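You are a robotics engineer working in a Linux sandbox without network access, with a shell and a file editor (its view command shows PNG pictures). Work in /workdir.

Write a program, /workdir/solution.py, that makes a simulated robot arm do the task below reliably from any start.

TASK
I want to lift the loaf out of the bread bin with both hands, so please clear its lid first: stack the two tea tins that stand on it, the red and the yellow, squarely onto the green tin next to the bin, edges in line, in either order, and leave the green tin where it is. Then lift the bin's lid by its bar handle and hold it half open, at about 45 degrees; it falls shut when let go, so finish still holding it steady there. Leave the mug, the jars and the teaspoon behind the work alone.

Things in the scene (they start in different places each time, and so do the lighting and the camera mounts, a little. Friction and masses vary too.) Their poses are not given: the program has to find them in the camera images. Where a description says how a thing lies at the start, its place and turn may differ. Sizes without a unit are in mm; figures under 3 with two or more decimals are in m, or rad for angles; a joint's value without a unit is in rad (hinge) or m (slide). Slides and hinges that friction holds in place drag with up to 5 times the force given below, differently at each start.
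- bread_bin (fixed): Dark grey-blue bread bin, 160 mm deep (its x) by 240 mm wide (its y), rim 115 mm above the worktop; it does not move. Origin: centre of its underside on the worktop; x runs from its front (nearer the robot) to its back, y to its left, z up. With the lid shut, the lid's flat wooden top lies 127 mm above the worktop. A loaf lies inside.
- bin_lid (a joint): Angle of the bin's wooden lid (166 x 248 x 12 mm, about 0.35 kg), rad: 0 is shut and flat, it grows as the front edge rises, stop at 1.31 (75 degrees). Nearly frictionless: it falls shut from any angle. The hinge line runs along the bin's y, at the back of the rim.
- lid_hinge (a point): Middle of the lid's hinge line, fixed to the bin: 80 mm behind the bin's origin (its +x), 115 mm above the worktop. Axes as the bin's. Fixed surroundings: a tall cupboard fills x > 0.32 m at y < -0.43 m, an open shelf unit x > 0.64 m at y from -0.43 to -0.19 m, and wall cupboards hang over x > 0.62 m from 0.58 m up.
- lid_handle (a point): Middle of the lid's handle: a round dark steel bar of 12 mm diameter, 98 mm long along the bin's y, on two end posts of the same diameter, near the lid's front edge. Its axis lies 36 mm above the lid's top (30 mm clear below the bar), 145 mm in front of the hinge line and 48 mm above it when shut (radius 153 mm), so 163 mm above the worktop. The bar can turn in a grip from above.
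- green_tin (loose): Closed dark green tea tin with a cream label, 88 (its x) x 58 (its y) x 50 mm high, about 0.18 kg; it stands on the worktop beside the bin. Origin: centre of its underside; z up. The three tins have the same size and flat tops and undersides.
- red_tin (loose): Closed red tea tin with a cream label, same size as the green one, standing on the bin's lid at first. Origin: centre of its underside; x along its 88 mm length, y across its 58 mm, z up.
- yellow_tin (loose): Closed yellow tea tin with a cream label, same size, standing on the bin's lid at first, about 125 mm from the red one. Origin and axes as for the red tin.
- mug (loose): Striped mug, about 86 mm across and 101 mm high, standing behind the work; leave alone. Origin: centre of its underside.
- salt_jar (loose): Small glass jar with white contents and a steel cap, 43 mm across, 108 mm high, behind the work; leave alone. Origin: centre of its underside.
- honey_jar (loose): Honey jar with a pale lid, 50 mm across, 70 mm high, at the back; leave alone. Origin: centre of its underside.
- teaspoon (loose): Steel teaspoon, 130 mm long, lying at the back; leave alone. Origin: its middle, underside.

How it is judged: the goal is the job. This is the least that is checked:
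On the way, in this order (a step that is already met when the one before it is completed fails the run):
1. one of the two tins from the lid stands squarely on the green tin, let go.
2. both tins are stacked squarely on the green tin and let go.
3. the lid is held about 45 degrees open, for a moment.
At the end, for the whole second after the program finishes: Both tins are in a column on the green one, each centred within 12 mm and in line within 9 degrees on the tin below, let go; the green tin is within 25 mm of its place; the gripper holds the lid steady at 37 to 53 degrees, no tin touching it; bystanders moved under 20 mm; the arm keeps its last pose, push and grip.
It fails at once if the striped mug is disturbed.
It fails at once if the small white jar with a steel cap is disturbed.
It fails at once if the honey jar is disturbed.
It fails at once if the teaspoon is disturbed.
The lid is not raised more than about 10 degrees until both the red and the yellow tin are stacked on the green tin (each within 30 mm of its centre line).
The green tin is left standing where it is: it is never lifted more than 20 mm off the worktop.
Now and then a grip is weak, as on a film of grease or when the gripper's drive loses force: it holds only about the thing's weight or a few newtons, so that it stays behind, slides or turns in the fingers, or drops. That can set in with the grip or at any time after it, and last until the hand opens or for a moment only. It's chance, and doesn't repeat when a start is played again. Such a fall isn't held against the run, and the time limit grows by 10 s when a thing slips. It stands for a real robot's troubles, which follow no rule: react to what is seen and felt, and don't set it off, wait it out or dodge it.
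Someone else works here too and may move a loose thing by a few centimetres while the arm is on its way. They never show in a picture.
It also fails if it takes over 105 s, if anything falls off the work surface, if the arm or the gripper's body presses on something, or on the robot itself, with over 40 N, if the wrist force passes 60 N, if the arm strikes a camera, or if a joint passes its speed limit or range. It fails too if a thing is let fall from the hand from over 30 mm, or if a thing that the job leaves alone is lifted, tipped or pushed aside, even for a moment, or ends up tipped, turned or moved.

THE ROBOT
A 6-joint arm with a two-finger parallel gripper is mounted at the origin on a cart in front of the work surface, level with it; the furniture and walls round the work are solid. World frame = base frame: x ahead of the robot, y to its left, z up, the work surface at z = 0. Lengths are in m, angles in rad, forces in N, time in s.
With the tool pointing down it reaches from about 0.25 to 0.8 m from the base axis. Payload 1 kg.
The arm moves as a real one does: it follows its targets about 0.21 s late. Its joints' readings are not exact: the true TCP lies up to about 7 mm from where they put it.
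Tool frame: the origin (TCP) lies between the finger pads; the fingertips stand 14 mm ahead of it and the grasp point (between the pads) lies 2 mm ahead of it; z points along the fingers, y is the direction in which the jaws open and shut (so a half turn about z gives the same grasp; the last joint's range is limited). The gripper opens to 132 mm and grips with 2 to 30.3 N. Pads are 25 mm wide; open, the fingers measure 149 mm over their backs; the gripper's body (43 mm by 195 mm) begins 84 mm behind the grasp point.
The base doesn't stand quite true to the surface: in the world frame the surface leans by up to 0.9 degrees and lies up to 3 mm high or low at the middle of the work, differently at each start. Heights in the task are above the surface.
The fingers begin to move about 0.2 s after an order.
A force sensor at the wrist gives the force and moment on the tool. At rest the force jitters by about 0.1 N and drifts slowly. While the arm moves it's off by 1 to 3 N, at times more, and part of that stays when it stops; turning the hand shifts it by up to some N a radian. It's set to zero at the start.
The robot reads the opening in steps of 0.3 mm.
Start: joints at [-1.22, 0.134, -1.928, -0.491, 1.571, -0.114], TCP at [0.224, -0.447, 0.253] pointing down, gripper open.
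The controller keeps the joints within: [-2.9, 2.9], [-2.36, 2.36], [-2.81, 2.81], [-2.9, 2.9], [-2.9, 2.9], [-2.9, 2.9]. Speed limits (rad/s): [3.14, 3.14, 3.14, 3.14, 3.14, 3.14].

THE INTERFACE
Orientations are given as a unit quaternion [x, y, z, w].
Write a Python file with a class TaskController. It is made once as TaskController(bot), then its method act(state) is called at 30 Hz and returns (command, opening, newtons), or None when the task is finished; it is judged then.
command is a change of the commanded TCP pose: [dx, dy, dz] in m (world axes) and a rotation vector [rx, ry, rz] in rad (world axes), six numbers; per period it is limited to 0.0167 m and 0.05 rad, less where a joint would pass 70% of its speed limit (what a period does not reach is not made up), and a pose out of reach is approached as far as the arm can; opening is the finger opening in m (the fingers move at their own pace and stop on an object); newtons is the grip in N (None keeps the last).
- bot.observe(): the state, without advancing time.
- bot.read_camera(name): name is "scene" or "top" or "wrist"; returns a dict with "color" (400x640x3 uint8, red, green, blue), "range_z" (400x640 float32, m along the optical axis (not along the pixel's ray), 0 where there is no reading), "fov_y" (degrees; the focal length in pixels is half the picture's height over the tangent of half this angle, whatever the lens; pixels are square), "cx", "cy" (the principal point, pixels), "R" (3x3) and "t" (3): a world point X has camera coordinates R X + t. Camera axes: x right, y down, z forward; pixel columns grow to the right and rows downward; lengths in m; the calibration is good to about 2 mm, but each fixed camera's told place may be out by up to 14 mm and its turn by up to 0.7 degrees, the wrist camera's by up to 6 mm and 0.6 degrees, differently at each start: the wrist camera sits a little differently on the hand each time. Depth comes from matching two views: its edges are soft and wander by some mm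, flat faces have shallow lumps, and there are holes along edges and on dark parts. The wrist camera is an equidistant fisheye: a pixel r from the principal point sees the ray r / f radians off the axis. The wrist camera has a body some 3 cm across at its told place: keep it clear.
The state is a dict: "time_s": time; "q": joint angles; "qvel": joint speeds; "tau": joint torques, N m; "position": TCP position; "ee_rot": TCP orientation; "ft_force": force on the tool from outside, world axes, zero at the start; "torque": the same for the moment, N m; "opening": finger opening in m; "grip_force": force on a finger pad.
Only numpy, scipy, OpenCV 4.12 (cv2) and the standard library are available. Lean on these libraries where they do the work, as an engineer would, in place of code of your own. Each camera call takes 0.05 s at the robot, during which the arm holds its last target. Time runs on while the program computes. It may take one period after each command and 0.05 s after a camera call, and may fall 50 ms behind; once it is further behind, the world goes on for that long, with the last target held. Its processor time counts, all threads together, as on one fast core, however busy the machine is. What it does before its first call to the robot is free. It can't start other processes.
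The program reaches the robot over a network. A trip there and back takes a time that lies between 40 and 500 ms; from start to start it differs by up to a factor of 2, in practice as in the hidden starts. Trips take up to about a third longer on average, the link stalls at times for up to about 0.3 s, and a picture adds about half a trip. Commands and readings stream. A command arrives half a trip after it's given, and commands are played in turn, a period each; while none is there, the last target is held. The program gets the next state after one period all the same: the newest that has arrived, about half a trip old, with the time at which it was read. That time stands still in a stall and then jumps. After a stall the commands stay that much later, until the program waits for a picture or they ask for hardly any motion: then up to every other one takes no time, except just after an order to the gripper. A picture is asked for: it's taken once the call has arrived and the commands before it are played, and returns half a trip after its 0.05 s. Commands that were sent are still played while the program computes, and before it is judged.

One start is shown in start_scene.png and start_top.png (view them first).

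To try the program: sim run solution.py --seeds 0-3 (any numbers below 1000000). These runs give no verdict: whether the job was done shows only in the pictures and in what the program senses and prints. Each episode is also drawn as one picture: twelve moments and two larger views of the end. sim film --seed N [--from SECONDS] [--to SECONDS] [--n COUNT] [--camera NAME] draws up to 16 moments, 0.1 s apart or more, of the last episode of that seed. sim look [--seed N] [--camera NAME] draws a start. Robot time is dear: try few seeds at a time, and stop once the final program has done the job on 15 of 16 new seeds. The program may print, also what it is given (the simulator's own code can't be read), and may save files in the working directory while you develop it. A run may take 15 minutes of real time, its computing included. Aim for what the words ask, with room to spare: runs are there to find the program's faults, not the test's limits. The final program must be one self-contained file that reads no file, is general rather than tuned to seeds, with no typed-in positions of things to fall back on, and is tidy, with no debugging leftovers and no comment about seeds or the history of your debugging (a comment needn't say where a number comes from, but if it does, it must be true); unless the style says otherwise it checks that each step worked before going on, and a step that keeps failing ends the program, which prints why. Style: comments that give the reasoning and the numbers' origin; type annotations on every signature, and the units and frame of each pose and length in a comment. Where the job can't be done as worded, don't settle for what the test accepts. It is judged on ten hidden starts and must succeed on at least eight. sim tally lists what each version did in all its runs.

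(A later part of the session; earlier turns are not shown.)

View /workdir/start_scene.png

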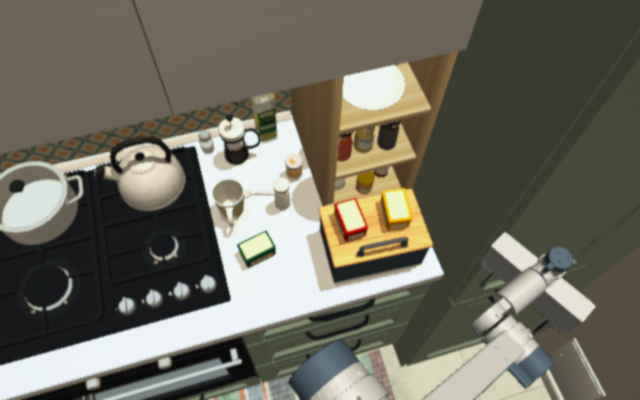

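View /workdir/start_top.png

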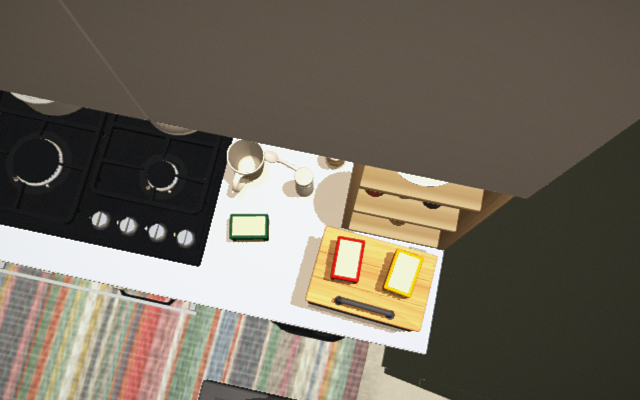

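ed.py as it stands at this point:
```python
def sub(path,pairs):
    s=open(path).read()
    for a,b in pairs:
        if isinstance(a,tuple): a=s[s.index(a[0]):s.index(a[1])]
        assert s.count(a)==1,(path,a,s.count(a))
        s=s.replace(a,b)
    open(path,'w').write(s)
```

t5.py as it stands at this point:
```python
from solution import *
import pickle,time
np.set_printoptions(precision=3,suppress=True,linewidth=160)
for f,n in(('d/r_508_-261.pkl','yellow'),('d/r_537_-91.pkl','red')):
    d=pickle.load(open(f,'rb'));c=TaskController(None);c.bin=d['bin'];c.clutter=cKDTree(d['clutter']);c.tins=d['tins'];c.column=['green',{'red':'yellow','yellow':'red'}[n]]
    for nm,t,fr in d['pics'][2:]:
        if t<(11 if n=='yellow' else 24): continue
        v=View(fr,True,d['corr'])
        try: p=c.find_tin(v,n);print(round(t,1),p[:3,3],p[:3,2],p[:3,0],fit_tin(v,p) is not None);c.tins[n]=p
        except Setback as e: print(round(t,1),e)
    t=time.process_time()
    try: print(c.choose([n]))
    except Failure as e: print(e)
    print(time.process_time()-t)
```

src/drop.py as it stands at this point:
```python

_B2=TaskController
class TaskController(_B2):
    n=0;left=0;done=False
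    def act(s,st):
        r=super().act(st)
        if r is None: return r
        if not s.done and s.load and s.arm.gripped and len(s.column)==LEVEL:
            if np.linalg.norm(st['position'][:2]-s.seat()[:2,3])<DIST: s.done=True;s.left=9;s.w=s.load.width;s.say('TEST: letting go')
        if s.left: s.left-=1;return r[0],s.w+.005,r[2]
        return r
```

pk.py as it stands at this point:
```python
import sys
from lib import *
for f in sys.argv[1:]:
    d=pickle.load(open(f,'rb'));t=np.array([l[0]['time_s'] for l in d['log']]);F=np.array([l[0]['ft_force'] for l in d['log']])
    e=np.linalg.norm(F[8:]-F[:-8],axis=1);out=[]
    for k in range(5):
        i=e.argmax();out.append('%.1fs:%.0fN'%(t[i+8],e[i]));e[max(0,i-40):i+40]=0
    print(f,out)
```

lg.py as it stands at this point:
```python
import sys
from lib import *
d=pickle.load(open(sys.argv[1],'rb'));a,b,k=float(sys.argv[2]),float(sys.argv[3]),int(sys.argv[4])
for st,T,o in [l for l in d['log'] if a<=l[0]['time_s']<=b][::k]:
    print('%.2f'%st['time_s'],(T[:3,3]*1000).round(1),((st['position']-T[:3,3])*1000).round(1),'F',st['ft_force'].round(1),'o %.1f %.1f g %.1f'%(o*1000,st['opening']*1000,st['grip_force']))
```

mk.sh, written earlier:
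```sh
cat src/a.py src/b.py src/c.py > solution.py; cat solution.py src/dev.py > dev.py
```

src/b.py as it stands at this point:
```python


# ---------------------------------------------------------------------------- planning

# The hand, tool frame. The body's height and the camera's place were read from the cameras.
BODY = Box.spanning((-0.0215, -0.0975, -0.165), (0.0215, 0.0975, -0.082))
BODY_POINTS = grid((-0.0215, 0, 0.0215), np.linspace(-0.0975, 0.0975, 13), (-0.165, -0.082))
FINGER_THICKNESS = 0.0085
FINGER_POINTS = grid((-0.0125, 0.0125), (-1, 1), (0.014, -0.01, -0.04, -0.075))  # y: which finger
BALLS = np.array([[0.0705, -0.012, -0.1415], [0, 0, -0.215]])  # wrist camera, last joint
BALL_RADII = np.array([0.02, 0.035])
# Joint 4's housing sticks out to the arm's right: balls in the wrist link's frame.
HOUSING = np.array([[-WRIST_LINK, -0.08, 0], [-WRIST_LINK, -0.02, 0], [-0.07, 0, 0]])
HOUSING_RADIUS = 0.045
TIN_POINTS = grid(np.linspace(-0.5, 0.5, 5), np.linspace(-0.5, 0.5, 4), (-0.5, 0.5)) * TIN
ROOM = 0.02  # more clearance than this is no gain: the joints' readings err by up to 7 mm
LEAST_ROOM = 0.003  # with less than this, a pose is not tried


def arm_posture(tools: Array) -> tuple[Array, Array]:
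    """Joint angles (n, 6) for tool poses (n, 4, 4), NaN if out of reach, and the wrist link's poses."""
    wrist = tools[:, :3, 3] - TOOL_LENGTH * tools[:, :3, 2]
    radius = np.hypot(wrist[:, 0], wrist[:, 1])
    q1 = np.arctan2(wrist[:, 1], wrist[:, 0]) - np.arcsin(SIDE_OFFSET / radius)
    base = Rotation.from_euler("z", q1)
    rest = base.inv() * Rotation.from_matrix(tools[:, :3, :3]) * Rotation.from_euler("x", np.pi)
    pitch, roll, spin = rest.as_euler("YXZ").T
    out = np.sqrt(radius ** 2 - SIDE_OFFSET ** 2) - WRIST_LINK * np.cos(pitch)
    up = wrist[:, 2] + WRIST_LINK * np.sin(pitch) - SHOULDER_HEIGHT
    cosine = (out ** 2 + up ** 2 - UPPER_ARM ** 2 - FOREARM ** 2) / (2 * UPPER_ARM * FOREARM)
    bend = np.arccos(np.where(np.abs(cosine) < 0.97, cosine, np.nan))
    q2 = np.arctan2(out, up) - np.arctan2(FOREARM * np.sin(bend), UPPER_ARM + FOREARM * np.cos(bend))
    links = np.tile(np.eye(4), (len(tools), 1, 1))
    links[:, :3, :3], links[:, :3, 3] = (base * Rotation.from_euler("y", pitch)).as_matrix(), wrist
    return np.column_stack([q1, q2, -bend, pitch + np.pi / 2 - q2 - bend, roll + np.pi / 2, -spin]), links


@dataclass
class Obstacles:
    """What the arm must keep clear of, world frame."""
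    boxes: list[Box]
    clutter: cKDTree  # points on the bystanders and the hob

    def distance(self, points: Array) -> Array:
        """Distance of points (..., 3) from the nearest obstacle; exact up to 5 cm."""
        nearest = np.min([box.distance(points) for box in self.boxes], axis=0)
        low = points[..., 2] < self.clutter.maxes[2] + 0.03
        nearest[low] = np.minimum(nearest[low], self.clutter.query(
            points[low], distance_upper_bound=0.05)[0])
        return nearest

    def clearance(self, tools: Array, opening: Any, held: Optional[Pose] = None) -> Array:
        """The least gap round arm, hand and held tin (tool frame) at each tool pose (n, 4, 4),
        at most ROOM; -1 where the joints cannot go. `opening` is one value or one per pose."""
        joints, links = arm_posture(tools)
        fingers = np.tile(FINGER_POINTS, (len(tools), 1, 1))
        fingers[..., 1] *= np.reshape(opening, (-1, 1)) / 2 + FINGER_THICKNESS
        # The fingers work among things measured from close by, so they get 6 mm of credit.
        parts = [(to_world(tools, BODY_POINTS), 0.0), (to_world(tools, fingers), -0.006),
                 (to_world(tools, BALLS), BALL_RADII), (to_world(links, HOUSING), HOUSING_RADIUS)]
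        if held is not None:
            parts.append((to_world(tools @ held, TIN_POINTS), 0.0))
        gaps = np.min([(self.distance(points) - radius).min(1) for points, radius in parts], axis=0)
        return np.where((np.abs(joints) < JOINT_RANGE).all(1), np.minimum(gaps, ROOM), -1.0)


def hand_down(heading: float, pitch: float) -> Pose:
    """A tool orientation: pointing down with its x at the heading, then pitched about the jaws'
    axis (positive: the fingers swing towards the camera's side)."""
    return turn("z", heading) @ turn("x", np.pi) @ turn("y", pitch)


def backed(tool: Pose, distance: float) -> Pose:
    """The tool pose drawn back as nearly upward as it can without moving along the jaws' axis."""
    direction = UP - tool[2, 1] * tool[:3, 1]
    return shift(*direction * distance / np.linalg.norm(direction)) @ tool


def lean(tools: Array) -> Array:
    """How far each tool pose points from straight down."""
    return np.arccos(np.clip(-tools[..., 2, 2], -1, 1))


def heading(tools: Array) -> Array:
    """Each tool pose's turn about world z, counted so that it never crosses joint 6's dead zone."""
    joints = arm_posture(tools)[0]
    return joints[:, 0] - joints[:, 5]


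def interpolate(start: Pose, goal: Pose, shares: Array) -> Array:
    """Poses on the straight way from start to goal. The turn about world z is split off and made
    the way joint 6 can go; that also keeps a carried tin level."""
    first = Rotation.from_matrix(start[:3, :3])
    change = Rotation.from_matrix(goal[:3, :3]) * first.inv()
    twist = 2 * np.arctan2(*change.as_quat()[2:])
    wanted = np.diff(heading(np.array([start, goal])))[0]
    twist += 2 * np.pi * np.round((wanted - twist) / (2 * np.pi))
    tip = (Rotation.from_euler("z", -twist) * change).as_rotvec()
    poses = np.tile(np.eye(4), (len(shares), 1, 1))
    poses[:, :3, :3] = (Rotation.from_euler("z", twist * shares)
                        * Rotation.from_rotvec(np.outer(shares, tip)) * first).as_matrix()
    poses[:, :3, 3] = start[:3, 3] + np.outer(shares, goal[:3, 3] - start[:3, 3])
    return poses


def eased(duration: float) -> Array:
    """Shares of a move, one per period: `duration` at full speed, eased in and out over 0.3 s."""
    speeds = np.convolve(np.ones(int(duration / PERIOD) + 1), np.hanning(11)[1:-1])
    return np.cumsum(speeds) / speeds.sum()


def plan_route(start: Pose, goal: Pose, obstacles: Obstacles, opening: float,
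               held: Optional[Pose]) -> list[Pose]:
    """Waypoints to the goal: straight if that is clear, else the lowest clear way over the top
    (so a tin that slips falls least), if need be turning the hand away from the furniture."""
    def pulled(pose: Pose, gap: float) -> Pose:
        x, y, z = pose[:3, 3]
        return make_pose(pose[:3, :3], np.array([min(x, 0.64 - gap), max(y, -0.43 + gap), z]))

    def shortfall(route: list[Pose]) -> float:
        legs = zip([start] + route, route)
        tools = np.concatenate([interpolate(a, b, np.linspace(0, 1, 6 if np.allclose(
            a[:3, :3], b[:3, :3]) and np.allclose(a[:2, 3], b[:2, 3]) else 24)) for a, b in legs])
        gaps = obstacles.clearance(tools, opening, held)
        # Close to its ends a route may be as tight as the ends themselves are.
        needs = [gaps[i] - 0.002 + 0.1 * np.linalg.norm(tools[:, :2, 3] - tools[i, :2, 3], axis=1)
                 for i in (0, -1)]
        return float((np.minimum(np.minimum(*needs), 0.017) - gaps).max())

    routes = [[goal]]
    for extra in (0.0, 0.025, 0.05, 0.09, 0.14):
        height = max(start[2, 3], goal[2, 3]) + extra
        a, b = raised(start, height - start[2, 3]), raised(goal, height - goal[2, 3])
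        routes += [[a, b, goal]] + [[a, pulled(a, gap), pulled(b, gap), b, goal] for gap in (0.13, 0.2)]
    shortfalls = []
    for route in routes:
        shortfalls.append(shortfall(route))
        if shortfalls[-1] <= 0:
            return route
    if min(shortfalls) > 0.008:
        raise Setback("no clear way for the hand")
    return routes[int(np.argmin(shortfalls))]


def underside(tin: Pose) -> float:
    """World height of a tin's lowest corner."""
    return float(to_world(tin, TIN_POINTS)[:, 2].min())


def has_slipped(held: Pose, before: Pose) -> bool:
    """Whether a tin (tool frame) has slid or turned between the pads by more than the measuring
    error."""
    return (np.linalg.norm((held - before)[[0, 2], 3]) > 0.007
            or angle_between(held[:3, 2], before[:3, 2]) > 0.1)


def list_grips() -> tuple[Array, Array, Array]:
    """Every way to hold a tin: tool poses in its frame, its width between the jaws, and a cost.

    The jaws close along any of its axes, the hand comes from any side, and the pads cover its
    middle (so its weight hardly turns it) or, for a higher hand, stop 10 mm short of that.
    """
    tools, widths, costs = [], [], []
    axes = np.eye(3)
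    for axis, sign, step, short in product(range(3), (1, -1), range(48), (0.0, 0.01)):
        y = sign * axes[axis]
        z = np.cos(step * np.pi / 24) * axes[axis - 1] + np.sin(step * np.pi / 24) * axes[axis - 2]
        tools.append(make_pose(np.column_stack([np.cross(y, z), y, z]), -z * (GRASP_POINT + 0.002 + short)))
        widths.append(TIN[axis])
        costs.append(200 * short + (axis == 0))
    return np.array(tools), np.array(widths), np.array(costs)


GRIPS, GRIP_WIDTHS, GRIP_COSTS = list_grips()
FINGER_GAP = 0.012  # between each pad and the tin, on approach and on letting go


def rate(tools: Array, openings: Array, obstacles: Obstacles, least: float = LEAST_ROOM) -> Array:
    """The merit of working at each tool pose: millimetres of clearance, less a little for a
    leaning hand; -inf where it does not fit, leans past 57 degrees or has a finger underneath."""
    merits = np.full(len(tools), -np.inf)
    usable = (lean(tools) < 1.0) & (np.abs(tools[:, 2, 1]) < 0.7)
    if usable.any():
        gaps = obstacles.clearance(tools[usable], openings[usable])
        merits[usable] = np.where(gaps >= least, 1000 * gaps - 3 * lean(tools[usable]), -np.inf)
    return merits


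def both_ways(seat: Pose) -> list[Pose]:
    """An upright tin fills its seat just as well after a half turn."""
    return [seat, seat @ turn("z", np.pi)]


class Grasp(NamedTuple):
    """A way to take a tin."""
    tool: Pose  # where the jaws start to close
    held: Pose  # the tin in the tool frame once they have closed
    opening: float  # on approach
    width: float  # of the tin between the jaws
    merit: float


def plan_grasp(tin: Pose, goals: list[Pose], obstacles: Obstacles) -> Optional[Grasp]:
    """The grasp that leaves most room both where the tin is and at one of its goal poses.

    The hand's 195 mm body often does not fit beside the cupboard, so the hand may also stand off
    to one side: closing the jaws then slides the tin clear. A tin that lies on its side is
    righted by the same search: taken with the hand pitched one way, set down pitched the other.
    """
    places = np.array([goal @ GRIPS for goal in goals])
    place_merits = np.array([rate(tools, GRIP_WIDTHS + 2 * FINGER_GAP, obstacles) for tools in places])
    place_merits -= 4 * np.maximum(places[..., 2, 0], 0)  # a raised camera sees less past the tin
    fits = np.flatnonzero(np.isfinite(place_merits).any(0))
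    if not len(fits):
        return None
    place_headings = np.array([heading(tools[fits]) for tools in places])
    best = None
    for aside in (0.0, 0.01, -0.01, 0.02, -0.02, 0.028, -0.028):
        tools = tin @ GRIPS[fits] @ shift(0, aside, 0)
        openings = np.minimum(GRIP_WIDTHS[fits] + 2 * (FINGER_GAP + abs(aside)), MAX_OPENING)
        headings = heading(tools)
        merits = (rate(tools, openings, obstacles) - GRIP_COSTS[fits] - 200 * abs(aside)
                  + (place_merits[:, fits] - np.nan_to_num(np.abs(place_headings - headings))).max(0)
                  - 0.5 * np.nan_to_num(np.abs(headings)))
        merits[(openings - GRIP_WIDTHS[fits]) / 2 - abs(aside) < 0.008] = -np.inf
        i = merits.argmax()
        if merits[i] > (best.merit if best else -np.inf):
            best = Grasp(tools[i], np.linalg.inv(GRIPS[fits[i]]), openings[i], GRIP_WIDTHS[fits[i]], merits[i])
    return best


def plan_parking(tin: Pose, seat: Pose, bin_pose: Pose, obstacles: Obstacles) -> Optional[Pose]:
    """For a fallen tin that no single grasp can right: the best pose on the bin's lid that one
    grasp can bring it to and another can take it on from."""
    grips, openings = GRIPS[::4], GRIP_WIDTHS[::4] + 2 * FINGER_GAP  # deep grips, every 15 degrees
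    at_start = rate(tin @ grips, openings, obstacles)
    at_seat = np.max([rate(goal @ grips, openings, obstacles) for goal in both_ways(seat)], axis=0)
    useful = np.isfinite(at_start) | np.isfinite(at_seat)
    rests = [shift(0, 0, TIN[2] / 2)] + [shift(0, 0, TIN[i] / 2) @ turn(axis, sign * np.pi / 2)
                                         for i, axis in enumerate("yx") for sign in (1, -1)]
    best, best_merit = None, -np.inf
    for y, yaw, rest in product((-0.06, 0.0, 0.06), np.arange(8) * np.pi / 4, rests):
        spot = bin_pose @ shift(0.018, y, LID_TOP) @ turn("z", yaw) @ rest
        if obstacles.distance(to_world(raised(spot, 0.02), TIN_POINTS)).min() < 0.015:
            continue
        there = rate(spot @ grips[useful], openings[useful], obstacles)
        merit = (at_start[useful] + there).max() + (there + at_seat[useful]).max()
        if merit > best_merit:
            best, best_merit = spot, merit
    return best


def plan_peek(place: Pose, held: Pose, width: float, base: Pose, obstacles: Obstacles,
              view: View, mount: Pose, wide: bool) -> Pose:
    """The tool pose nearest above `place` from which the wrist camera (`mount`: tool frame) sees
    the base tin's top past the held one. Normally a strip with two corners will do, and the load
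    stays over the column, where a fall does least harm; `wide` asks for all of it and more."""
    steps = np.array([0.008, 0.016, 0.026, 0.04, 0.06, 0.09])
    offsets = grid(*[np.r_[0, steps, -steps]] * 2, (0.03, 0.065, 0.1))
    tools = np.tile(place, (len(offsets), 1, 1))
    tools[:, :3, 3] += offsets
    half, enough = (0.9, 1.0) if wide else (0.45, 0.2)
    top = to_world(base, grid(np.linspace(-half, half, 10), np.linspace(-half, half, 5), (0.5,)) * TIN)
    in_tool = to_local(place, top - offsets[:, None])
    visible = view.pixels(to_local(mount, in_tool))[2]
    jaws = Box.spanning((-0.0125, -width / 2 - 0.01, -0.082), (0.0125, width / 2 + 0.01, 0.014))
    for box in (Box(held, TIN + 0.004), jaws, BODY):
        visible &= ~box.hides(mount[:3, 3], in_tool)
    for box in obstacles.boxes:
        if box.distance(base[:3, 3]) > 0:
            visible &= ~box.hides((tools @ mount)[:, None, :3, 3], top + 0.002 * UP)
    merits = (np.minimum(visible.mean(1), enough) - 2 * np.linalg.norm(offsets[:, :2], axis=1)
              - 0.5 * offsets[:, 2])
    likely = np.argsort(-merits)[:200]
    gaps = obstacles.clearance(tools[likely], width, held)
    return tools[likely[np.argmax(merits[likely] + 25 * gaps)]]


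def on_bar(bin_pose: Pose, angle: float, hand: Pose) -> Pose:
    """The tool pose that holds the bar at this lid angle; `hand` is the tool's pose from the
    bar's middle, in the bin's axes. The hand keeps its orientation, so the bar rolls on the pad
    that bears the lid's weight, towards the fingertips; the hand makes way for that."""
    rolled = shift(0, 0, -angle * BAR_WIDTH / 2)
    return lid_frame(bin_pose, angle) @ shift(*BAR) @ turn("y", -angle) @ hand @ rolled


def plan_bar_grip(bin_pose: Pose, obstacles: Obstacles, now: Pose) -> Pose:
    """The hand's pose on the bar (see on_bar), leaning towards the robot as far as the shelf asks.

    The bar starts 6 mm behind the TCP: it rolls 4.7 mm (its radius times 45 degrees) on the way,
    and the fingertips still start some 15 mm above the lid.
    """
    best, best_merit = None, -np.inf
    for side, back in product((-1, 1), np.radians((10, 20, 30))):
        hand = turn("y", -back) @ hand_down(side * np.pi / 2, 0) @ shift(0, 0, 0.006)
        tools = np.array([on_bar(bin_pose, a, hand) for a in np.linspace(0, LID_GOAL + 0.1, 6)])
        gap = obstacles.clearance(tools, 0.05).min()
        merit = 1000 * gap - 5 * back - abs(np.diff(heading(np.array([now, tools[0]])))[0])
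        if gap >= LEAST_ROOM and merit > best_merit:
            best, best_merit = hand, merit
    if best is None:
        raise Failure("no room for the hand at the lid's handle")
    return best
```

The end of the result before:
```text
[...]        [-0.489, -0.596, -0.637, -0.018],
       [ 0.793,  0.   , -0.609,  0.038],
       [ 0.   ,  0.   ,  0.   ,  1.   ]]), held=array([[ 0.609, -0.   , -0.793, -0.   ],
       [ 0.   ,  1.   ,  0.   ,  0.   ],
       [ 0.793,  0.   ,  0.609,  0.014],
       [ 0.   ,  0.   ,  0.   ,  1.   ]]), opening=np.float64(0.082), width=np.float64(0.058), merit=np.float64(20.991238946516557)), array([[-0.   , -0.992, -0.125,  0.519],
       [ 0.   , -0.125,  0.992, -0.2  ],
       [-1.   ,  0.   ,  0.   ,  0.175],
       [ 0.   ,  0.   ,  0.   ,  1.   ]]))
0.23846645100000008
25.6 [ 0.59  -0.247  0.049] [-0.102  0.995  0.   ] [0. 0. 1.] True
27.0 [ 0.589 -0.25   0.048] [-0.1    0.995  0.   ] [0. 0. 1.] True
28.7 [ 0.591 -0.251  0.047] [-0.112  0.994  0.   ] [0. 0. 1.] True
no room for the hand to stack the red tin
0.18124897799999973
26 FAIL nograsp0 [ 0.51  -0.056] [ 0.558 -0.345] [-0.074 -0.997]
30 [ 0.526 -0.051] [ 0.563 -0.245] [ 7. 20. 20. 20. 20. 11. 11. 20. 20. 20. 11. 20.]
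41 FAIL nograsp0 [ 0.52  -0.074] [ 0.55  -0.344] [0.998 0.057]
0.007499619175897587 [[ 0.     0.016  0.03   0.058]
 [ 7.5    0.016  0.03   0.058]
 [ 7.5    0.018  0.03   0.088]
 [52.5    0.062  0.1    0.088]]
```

```bash
cd /workdir; python3 - <<'E'
from ed import sub
sub('src/b.py',[
("or, for a higher hand, stop 10 mm short of that.","or, for a higher hand, reach only 15 mm in."),
("for axis, sign, step, short in product(range(3), (1, -1), range(48), (0.0, 0.01)):","for axis, sign, shallow, step in product(range(3), (1, -1), (0, 1), range(48)):"),
("        tools.append(make_pose(","        short = shallow * (0.5 / np.max(np.abs(z) / TIN) - 0.015)\n        tools.append(make_pose("),
("GRIPS[::4], GRIP_WIDTHS[::4] + 2 * FINGER_GAP  # deep grips, every 15 degrees","GRIPS[::2], GRIP_WIDTHS[::2] + 2 * FINGER_GAP  # every 15 degrees will do"),
])
E
sh mk.sh; python3 t5.py | tail -14;  mkd(){ (cat dev.py; echo "LEVEL,DIST=$1,$2"; cat src/drop.py) > drop.py; }; mkd 1 0.16; sim run drop.py --seeds 6-7; mkd 2 0.11;  sim run drop.py --seeds 8-9
```

```text
       [ 0.609,  0.   , -0.793,  0.033],
       [ 0.   ,  0.   ,  0.   ,  1.   ]]), held=array([[ 0.793,  0.   , -0.609,  0.   ],
       [ 0.   ,  1.   ,  0.   ,  0.   ],
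       [ 0.609,  0.   ,  0.793,  0.004],
       [ 0.   ,  0.   ,  0.   ,  1.   ]]), opening=np.float64(0.082), width=np.float64(0.058), merit=np.float64(28.920862727740637)), array([[ 0.   ,  0.992,  0.125,  0.519],
       [-0.   ,  0.125, -0.992, -0.2  ],
       [-1.   ,  0.   ,  0.   ,  0.175],
       [ 0.   ,  0.   ,  0.   ,  1.   ]]))
0.27681370799999994
25.6 [ 0.59  -0.247  0.049] [-0.102  0.995  0.   ] [0. 0. 1.] True
27.0 [ 0.589 -0.25   0.048] [-0.1    0.995  0.   ] [0. 0. 1.] True
28.7 [ 0.591 -0.251  0.047] [-0.112  0.994  0.   ] [0. 0. 1.] True
no room for the hand to stack the red tin
0.19432713600000007
seed 6: ran (63.67 s, 1.18 s of it while the program computed)
  peaks (forces smoothed over 0.04 s; joint_speed as a share of its limit): {'wrist_N': 33.62, 'joint_speed': 0.46}
  printed:
      9.2 s  TEST: letting go
     10.0 s  stacking a tin: it slipped out of the fingers
     25.2 s  the yellow tin stands 1.9 mm and 0.0 degrees off
     38.5 s  stacking a tin: the red tin cannot be stacked as it was held, and is set down for a new grasp
     52.0 s  the red tin stands 3.7 mm and 0.5 degrees off
     62.2 s  done: the lid is held at 45.0 degrees
    d/r_520_-45.pkl cpu 1.6
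seed 7: ran (74.18 s, 1.22 s of it while the program computed)
  peaks (forces smoothed over 0.04 s; joint_speed as a share of its limit): {'wrist_N': 44.32, 'joint_speed': 0.55}
  printed:
      9.8 s  TEST: letting go
     10.7 s  stacking a tin: it slipped out of the fingers
     27.9 s  the red tin stands 2.2 mm and 0.0 degrees off
     42.0 s  stacking a tin: the yellow tin cannot be stacked as it was held, and is set down for a new grasp
     47.8 s  stacking a tin: the jaws stopped at 104 mm
     48.8 s  the yellow tin has moved by 12 mm
     61.6 s  the yellow tin stands 3.7 mm and 0.2 degrees off
     72.7 s  done: the lid is held at 44.1 degrees
    d/r_507_-261.pkl cpu 1.9
seed 6 drawn, picture: /workdir/pics/film_20_6.png
seed 7 drawn, picture: /workdir/pics/film_20_7.png
2 run
seed 8: ran (72.76 s, 1.15 s of it while the program computed)
  peaks (forces smoothed over 0.04 s; joint_speed as a share of its limit): {'wrist_N': 22.05, 'joint_speed': 0.54}
  printed:
      9.7 s  stacking a tin: the yellow tin is not held properly
     20.8 s  the yellow tin stands 2.1 mm and 0.2 degrees off
     28.6 s  TEST: letting go
     29.4 s  stacking a tin: it slipped out of the fingers
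     31.4 s  the red tin's pose is not clear
     45.5 s  stacking a tin: the red tin cannot be stacked as it was held, and is set down for a new grasp
     60.2 s  the red tin stands 3.9 mm and 0.5 degrees off
     71.3 s  done: the lid is held at 45.7 degrees
    d/r_515_-27.pkl cpu 1.8
seed 9: ran (47.93 s, 0.96 s of it while the program computed)
  peaks (forces smoothed over 0.04 s; joint_speed as a share of its limit): {'wrist_N': 26.5, 'joint_speed': 0.52}
  printed:
     15.1 s  the yellow tin stands 3.1 mm and 0.0 degrees off
     22.0 s  TEST: letting go
     23.1 s  the red tin has shifted in the fingers
     23.2 s  stacking a tin: it slipped out of the fingers
     35.8 s  the red tin stands 3.0 mm and 0.9 degrees off
     46.4 s  done: the lid is held at 44.3 degrees
    d/r_528_-89.pkl cpu 1.3
seed 8 drawn, picture: /workdir/pics/film_22_8.png
seed 9 drawn, picture: /workdir/pics/film_22_9.png
2 run
```

View /workdir/pics/film_20_7.png

```bash
cd /workdir; python3 pk.py d/r_520_-45.pkl d/r_507_-261.pkl d/r_515_-27.pkl d/r_528_-89.pkl; python3 lg.py d/r_507_-261.pkl 38 48.5 4;  sim film --seed 7 --from 36 --to 50 --n 12 --camera wrist
```

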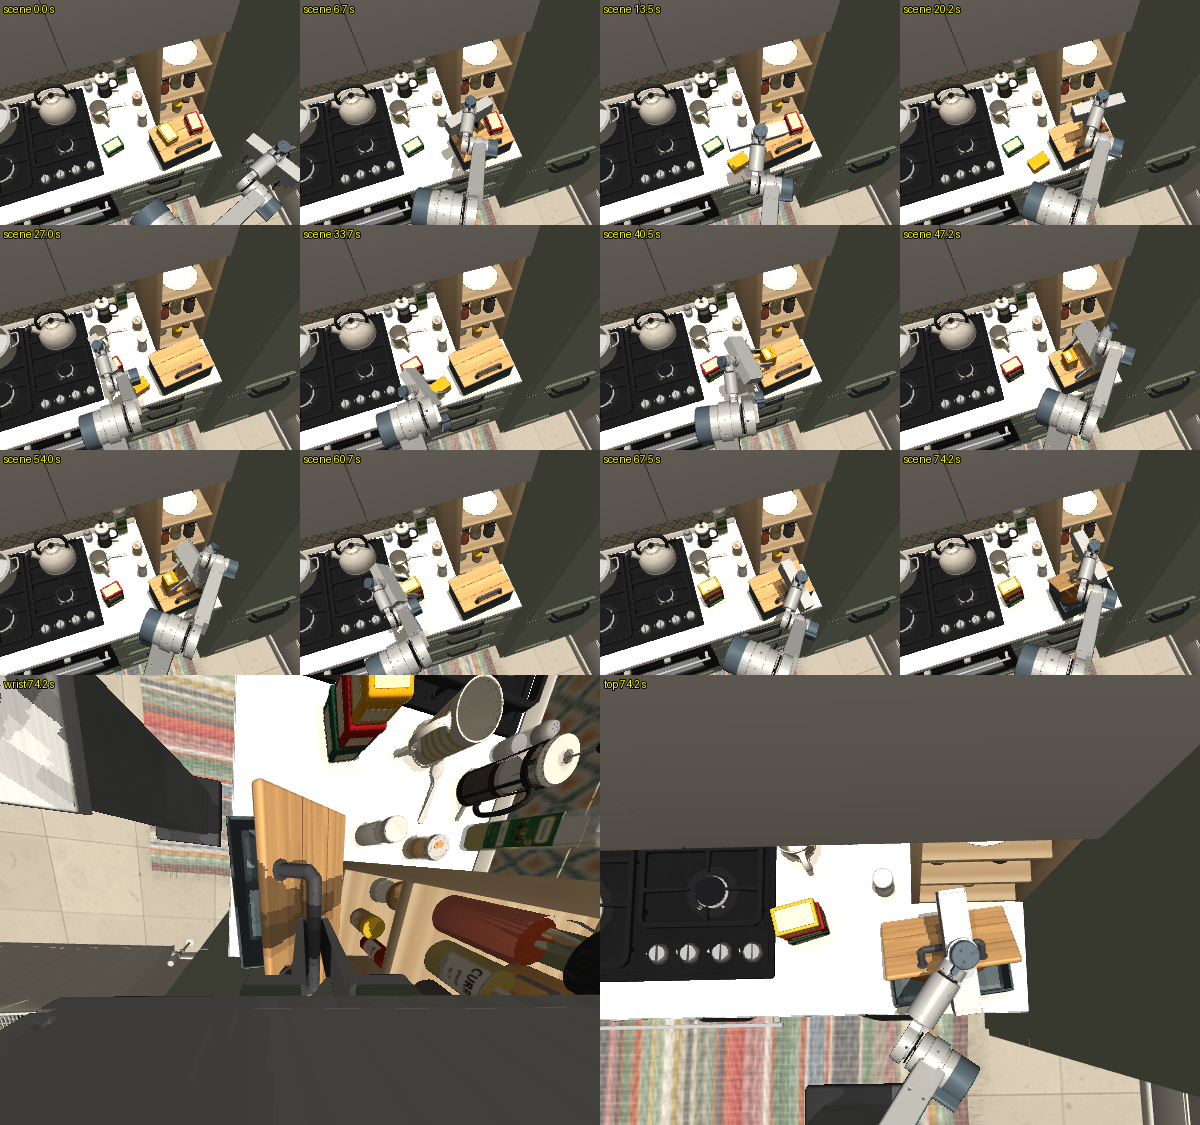

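```text
d/r_520_-45.pkl ['56.1s:22N', '59.4s:21N', '23.6s:12N', '37.5s:12N', '17.3s:7N']
d/r_507_-261.pkl ['46.4s:45N', '70.3s:38N', '67.7s:16N', '41.4s:12N', '26.8s:12N']
d/r_515_-27.pkl ['68.6s:30N', '65.3s:22N', '44.5s:10N', '19.1s:10N', '67.2s:9N']
d/r_528_-89.pkl ['43.8s:37N', '40.3s:24N', '13.7s:13N', '23.9s:12N', '34.5s:12N']
38.02 [ 514.7 -182.6  237.5] [-3.6 14.6  3.9] F [-2.8  0.  -1.4] o 0.0 58.3 g 15.9
38.14 [ 514.9 -183.   237.3] [-1.5 10.   3.9] F [-3.3  0.2 -2.2] o 0.0 58.3 g 15.9
38.27 [ 514.9 -183.   227.3] [ 0.6  5.2 13.6] F [-3.   0.2 -2. ] o 0.0 58.3 g 15.9
38.40 [ 514.9 -183.   213.3] [ 1.1  2.2 25.8] F [-3.  -0.  -2.5] o 0.0 58.3 g 15.9
38.56 [ 514.9 -183.   212.2] [ 1.1  1.  26.8] F [-3.4 -0.2 -2.4] o 0.0 58.3 g 15.9
38.69 [ 514.9 -183.   208.2] [ 1.5  0.6 24.9] F [-3.  -0.6 -1.3] o 0.0 58.3 g 15.9
38.83 [ 514.9 -183.   200.5] [ 1.1  0.5 21.5] F [-3.2  0.3 -2.2] o 0.0 58.3 g 15.9
38.96 [ 514.9 -183.   193.9] [ 0.9  0.4 22.2] F [-3.7  0.2 -3. ] o 0.0 58.3 g 15.9
39.09 [ 514.9 -183.   192.5] [ 0.9  0.4 19. ] F [-3.   0.2 -2.1] o 0.0 58.3 g 15.9
39.23 [ 514.9 -183.   192.5] [ 0.7  0.3 11.7] F [-3.5 -0.3 -2.4] o 0.0 58.3 g 15.9
39.34 [ 514.9 -183.   192.5] [ 0.4 -0.1  5.5] F [-3.6  0.  -2.4] o 0.0 58.3 g 15.9
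39.48 [ 514.9 -183.   192.5] [ 0.2 -0.4  2.2] F [-3.6 -0.3 -2.6] o 0.0 58.3 g 15.9
39.63 [ 514.9 -183.   192.5] [ 0.3 -0.5  1.5] F [-3.6 -0.1 -2.4] o 0.0 58.3 g 15.9
39.77 [ 514.9 -183.   192.5] [ 0.3 -0.5  1.3] F [-3.6 -0.3 -2.2] o 0.0 58.3 g 15.9
39.89 [ 514.9 -183.   191.9] [ 0.3 -0.5  1.8] F [-3.6 -0.2 -2. ] o 0.0 58.3 g 15.9
40.02 [ 514.9 -183.   190.7] [ 0.3 -0.6  2.9] F [-3.7 -0.2 -2.1] o 0.0 58.3 g 15.9
40.17 [ 514.9 -183.   189.5] [ 0.3 -0.5  4. ] F [-3.6 -0.1 -2.3] o 0.0 58.3 g 15.9
40.29 [ 514.9 -183.   188.3] [ 0.3 -0.6  4.7] F [-3.9 -0.1 -2.3] o 0.0 58.3 g 15.9
40.42 [ 514.9 -183.   187.1] [ 0.2 -0.5  4.8] F [-3.7 -0.4 -2.2] o 0.0 58.3 g 15.9
40.52 [ 514.9 -183.   185.9] [ 0.1 -0.5  5. ] F [-3.7 -0.4 -2.6] o 0.0 58.3 g 15.9
40.68 [ 514.9 -183.   184.7] [ 0.  -0.6  4.9] F [-3.6 -0.1 -1.3] o 0.0 58.3 g 15.9
40.78 [ 514.9 -183.   189.4] [ 0.1 -0.8  0. ] F [-3.8  0.8  1.7] o 82.0 58.3 g 15.9
40.96 [ 514.9 -183.   189.4] [ 0.1 -1.1 -0.1] F [-4.4  2.1  8.2] o 82.0 58.3 g 16.0
41.09 [ 514.9 -183.   189.4] [ 0.2 -1.3 -0.1] F [-4.7  2.4 10.2] o 82.0 58.3 g 16.0
41.23 [ 514.9 -183.   189.4] [ 0.1 -1.2 -0.1] F [-1.1  1.6  8.4] o 82.0 58.3 g 15.9
41.35 [ 514.9 -183.   189.6] [-0.3 -0.7 -2.5] F [-3.9 -0.2 -0.8] o 82.0 76.7 g 0.0
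41.48 [ 514.4 -183.1  198.2] [ 0.3 -0.6 -9.7] F [-3.6 -0.2 -0.4] o 82.0 81.7 g 0.0
41.62 [ 513.1 -183.3  222.3] [  1.7  -0.3 -32.7] F [-3.9 -0.  -0.4] o 82.0 82.0 g 0.0
41.76 [ 511.7 -183.5  248.5] [  3.1  -0.1 -57.8] F [-3.4 -0.3 -1.1] o 82.0 82.0 g 0.0
41.85 [ 510.8 -183.6  266.2] [  3.9   0.1 -71.3] F [-3.2 -0.4 -1.5] o 82.0 82.0 g 0.0
42.03 [ 510.7 -183.6  268.3] [  2.6  -0.2 -48.8] F [-3.5 -0.4 -0.9] o 132.0 82.0 g 0.0
42.14 [ 510.  -184.4  267.9] [  1.3   0.6 -30.3] F [-2.9 -0.5 -0.4] o 132.0 82.0 g 0.0
42.27 [ 508.1 -186.6  266.8] [ 2.2  2.7 -9.5] F [-3.7 -0.6 -0.1] o 132.0 82.0 g 0.0
42.39 [ 506.1 -189.   265.5] [ 4.1  5.2 -1.1] F [-3.6 -0.1 -0.3] o 132.0 82.0 g 0.0
42.56 [ 504.1 -191.5  264.2] [ 5.8  7.5 -0.8] F [-3.7  0.  -0.8] o 132.0 104.5 g 0.0
42.67 [ 502.1 -193.9  263. ] [7.1 8.  0.2] F [-2.9  0.3 -0.7] o 132.0 127.6 g 0.0
42.82 [ 500.  -196.3  261.7] [7.4 7.2 1.1] F [-3.8  0.   0. ] o 132.0 131.7 g 0.0
42.96 [ 498.  -198.7  260.4] [7.1 7.  1. ] F [-3.1 -1.  -0.4] o 132.0 131.7 g 0.0
43.09 [ 496.  -201.1  259.2] [6.6 7.3 0.8] F [-3.1 -1.   0.4] o 132.0 131.7 g 0.0
43.22 [ 493.9 -203.5  257.9] [6.3 7.8 4.1] F [-2.5 -0.8  0.2] o 132.0 131.7 g 0.0
43.36 [ 492.1 -205.7  256.7] [5.7 7.8 4.7] F [-3.4 -1.2 -0.1] o 132.0 131.7 g 0.0
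43.36 [ 491.4 -206.5  256.3] [6.4 8.6 5.1] F [-3.4 -1.2 -0.1] o 132.0 131.7 g 0.0
43.62 [ 491.4 -206.5  256.3] [2.6 3.3 3.3] F [-3.3 -2.8 -1. ] o 132.0 131.7 g 0.0
43.76 [ 491.4 -206.5  256.3] [1.8 1.6 3.4] F [-2.8 -1.7  0. ] o 132.0 131.7 g 0.0
43.89 [ 491.4 -206.5  256.3] [0.1 2.8 3.7] F [-3.1 -2.3 -0.3] o 132.0 131.7 g 0.0
44.35 [ 490.9 -207.1  254.4] [0.3 0.5 4. ] F [-3.4 -2.3 -0. ] o 132.0 131.7 g 0.0
44.47 [ 489.3 -209.   248.1] [2.1 2.3 9.7] F [-3.2 -2.2 -0.1] o 132.0 131.7 g 0.0
44.60 [ 489.1 -209.2  247. ] [ 2.3  2.4 10.4] F [-3.  -2.1 -0.3] o 132.0 131.7 g 0.0
44.73 [ 489.1 -209.2  240.5] [ 2.   1.9 15.1] F [-3.2 -2.  -0.8] o 132.0 131.7 g 0.0
44.87 [ 489.1 -209.2  228. ] [ 1.5  0.2 24.2] F [-3.3 -1.9 -0.3] o 132.0 131.7 g 0.0
45.00 [ 489.1 -209.2  215.1] [ 1.5 -1.  34.7] F [-3.3 -2.3 -0.6] o 132.0 131.7 g 0.0
45.16 [ 489.1 -209.2  202.1] [ 0.9 -0.9 39.3] F [-2.9 -2.3 -0.6] o 132.0 131.7 g 0.0
45.27 [ 489.1 -209.2  189.2] [ 0.5 -0.7 42.2] F [-2.6 -2.1 -0.3] o 132.0 131.7 g 0.0
45.41 [ 489.1 -209.2  178.7] [ 0.3 -0.6 40.3] F [-3.4 -2.1 -0.4] o 132.0 131.7 g 0.0
45.55 [ 489.1 -209.2  176.3] [ 0.3 -0.6 29.2] F [-3.1 -2.7 -0.9] o 132.0 131.7 g 0.0
45.65 [ 489.1 -209.2  176.3] [ 0.2 -0.5 20.1] F [-2.6 -3.4 -0.7] o 129.0 131.7 g 0.0
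45.83 [ 489.1 -209.2  176.3] [ 0.  -0.4  7. ] F [-3.2 -2.3 -0.4] o 117.0 131.7 g 0.0
45.95 [ 489.1 -209.2  176.3] [ 0.1 -0.4  3. ] F [-3.2 -2.1 -0.6] o 105.0 131.7 g 0.0
46.08 [ 489.1 -209.2  176.3] [ 0.3 -0.6  1.9] F [-3.  -2.3 -0.6] o 93.0 130.6 g 0.0
46.22 [ 489.1 -209.2  176.3] [ 0.3 -0.6  1.4] F [-3.4 -2.2 -0.6] o 81.0 120.7 g 0.0
46.34 [ 489.1 -209.2  176.3] [-3.2 -1.   0.3] F [-25.7  -2.3  23.7] o 69.0 110.3 g 14.4
46.48 [ 489.1 -209.2  176.3] [-6.2 -1.6 -0.3] F [-34.1   1.3  31. ] o 57.0 104.0 g 16.2
46.61 [ 489.1 -209.2  176.3] [-6.3 -1.7 -0.3] F [-33.7   0.7  31.1] o 0.0 103.7 g 16.2
46.76 [ 489.1 -209.2  176.3] [-6.3 -1.7 -0.3] F [-33.9   1.   31.2] o 132.0 103.7 g 16.2
46.87 [ 489.1 -209.2  176.3] [-6.3 -1.6 -0.3] F [-33.7   0.9  31.2] o 132.0 103.7 g 16.2
47.02 [ 489.1 -209.2  176.3] [-6.3 -1.7 -0.3] F [-33.8   0.9  31.2] o 132.0 103.7 g 16.2
47.15 [ 489.1 -209.2  176.3] [-1.9 -2.3  0.5] F [-2.9 -2.7  0.9] o 132.0 115.2 g 0.0
47.27 [ 489.1 -209.2  179.6] [-1.2 -2.7 -2.7] F [-3.4 -2.2 -0.5] o 132.0 130.1 g 0.0
47.42 [ 489.1 -209.2  206.1] [ -0.9  -2.3 -29.2] F [-3.3 -2.4 -0.4] o 132.0 131.7 g 0.0
47.55 [ 489.1 -209.2  242.2] [ -0.4  -1.4 -65.2] F [-2.7 -2.2 -0.8] o 132.0 131.7 g 0.0
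47.67 [ 489.1 -209.2  255.1] [ -1.7   0.4 -77.3] F [-2.5 -1.9 -1.5] o 132.0 131.7 g 0.0
47.82 [ 489.1 -209.2  255.4] [ -1.3   0.4 -56.4] F [-3.5 -2.7 -1.1] o 132.0 131.7 g 0.0
47.94 [ 489.1 -208.9  255.6] [  0.3  -1.1 -28.8] F [-3.9 -2.4  0.7] o 132.0 131.7 g 0.0
48.09 [ 489.1 -208.8  255.7] [ 0.7 -1.4 -9.7] F [-3.3 -2.  -0.4] o 132.0 131.7 g 0.0
48.22 [ 489.1 -208.8  255.7] [ 0.7 -1.4 -3.6] F [-3.4 -2.3 -0.5] o 132.0 131.7 g 0.0
48.33 [ 489.1 -208.8  255.7] [ 1.5 -1.9 -0.1] F [-3.3 -1.7 -0.9] o 132.0 131.7 g 0.0
48.48 [ 489.1 -208.8  255.7] [ 0.7 -0.3  1.1] F [-3.4 -1.8 -0.4] o 132.0 131.7 g 0.0
picture: /workdir/pics/part_0_7.png
```

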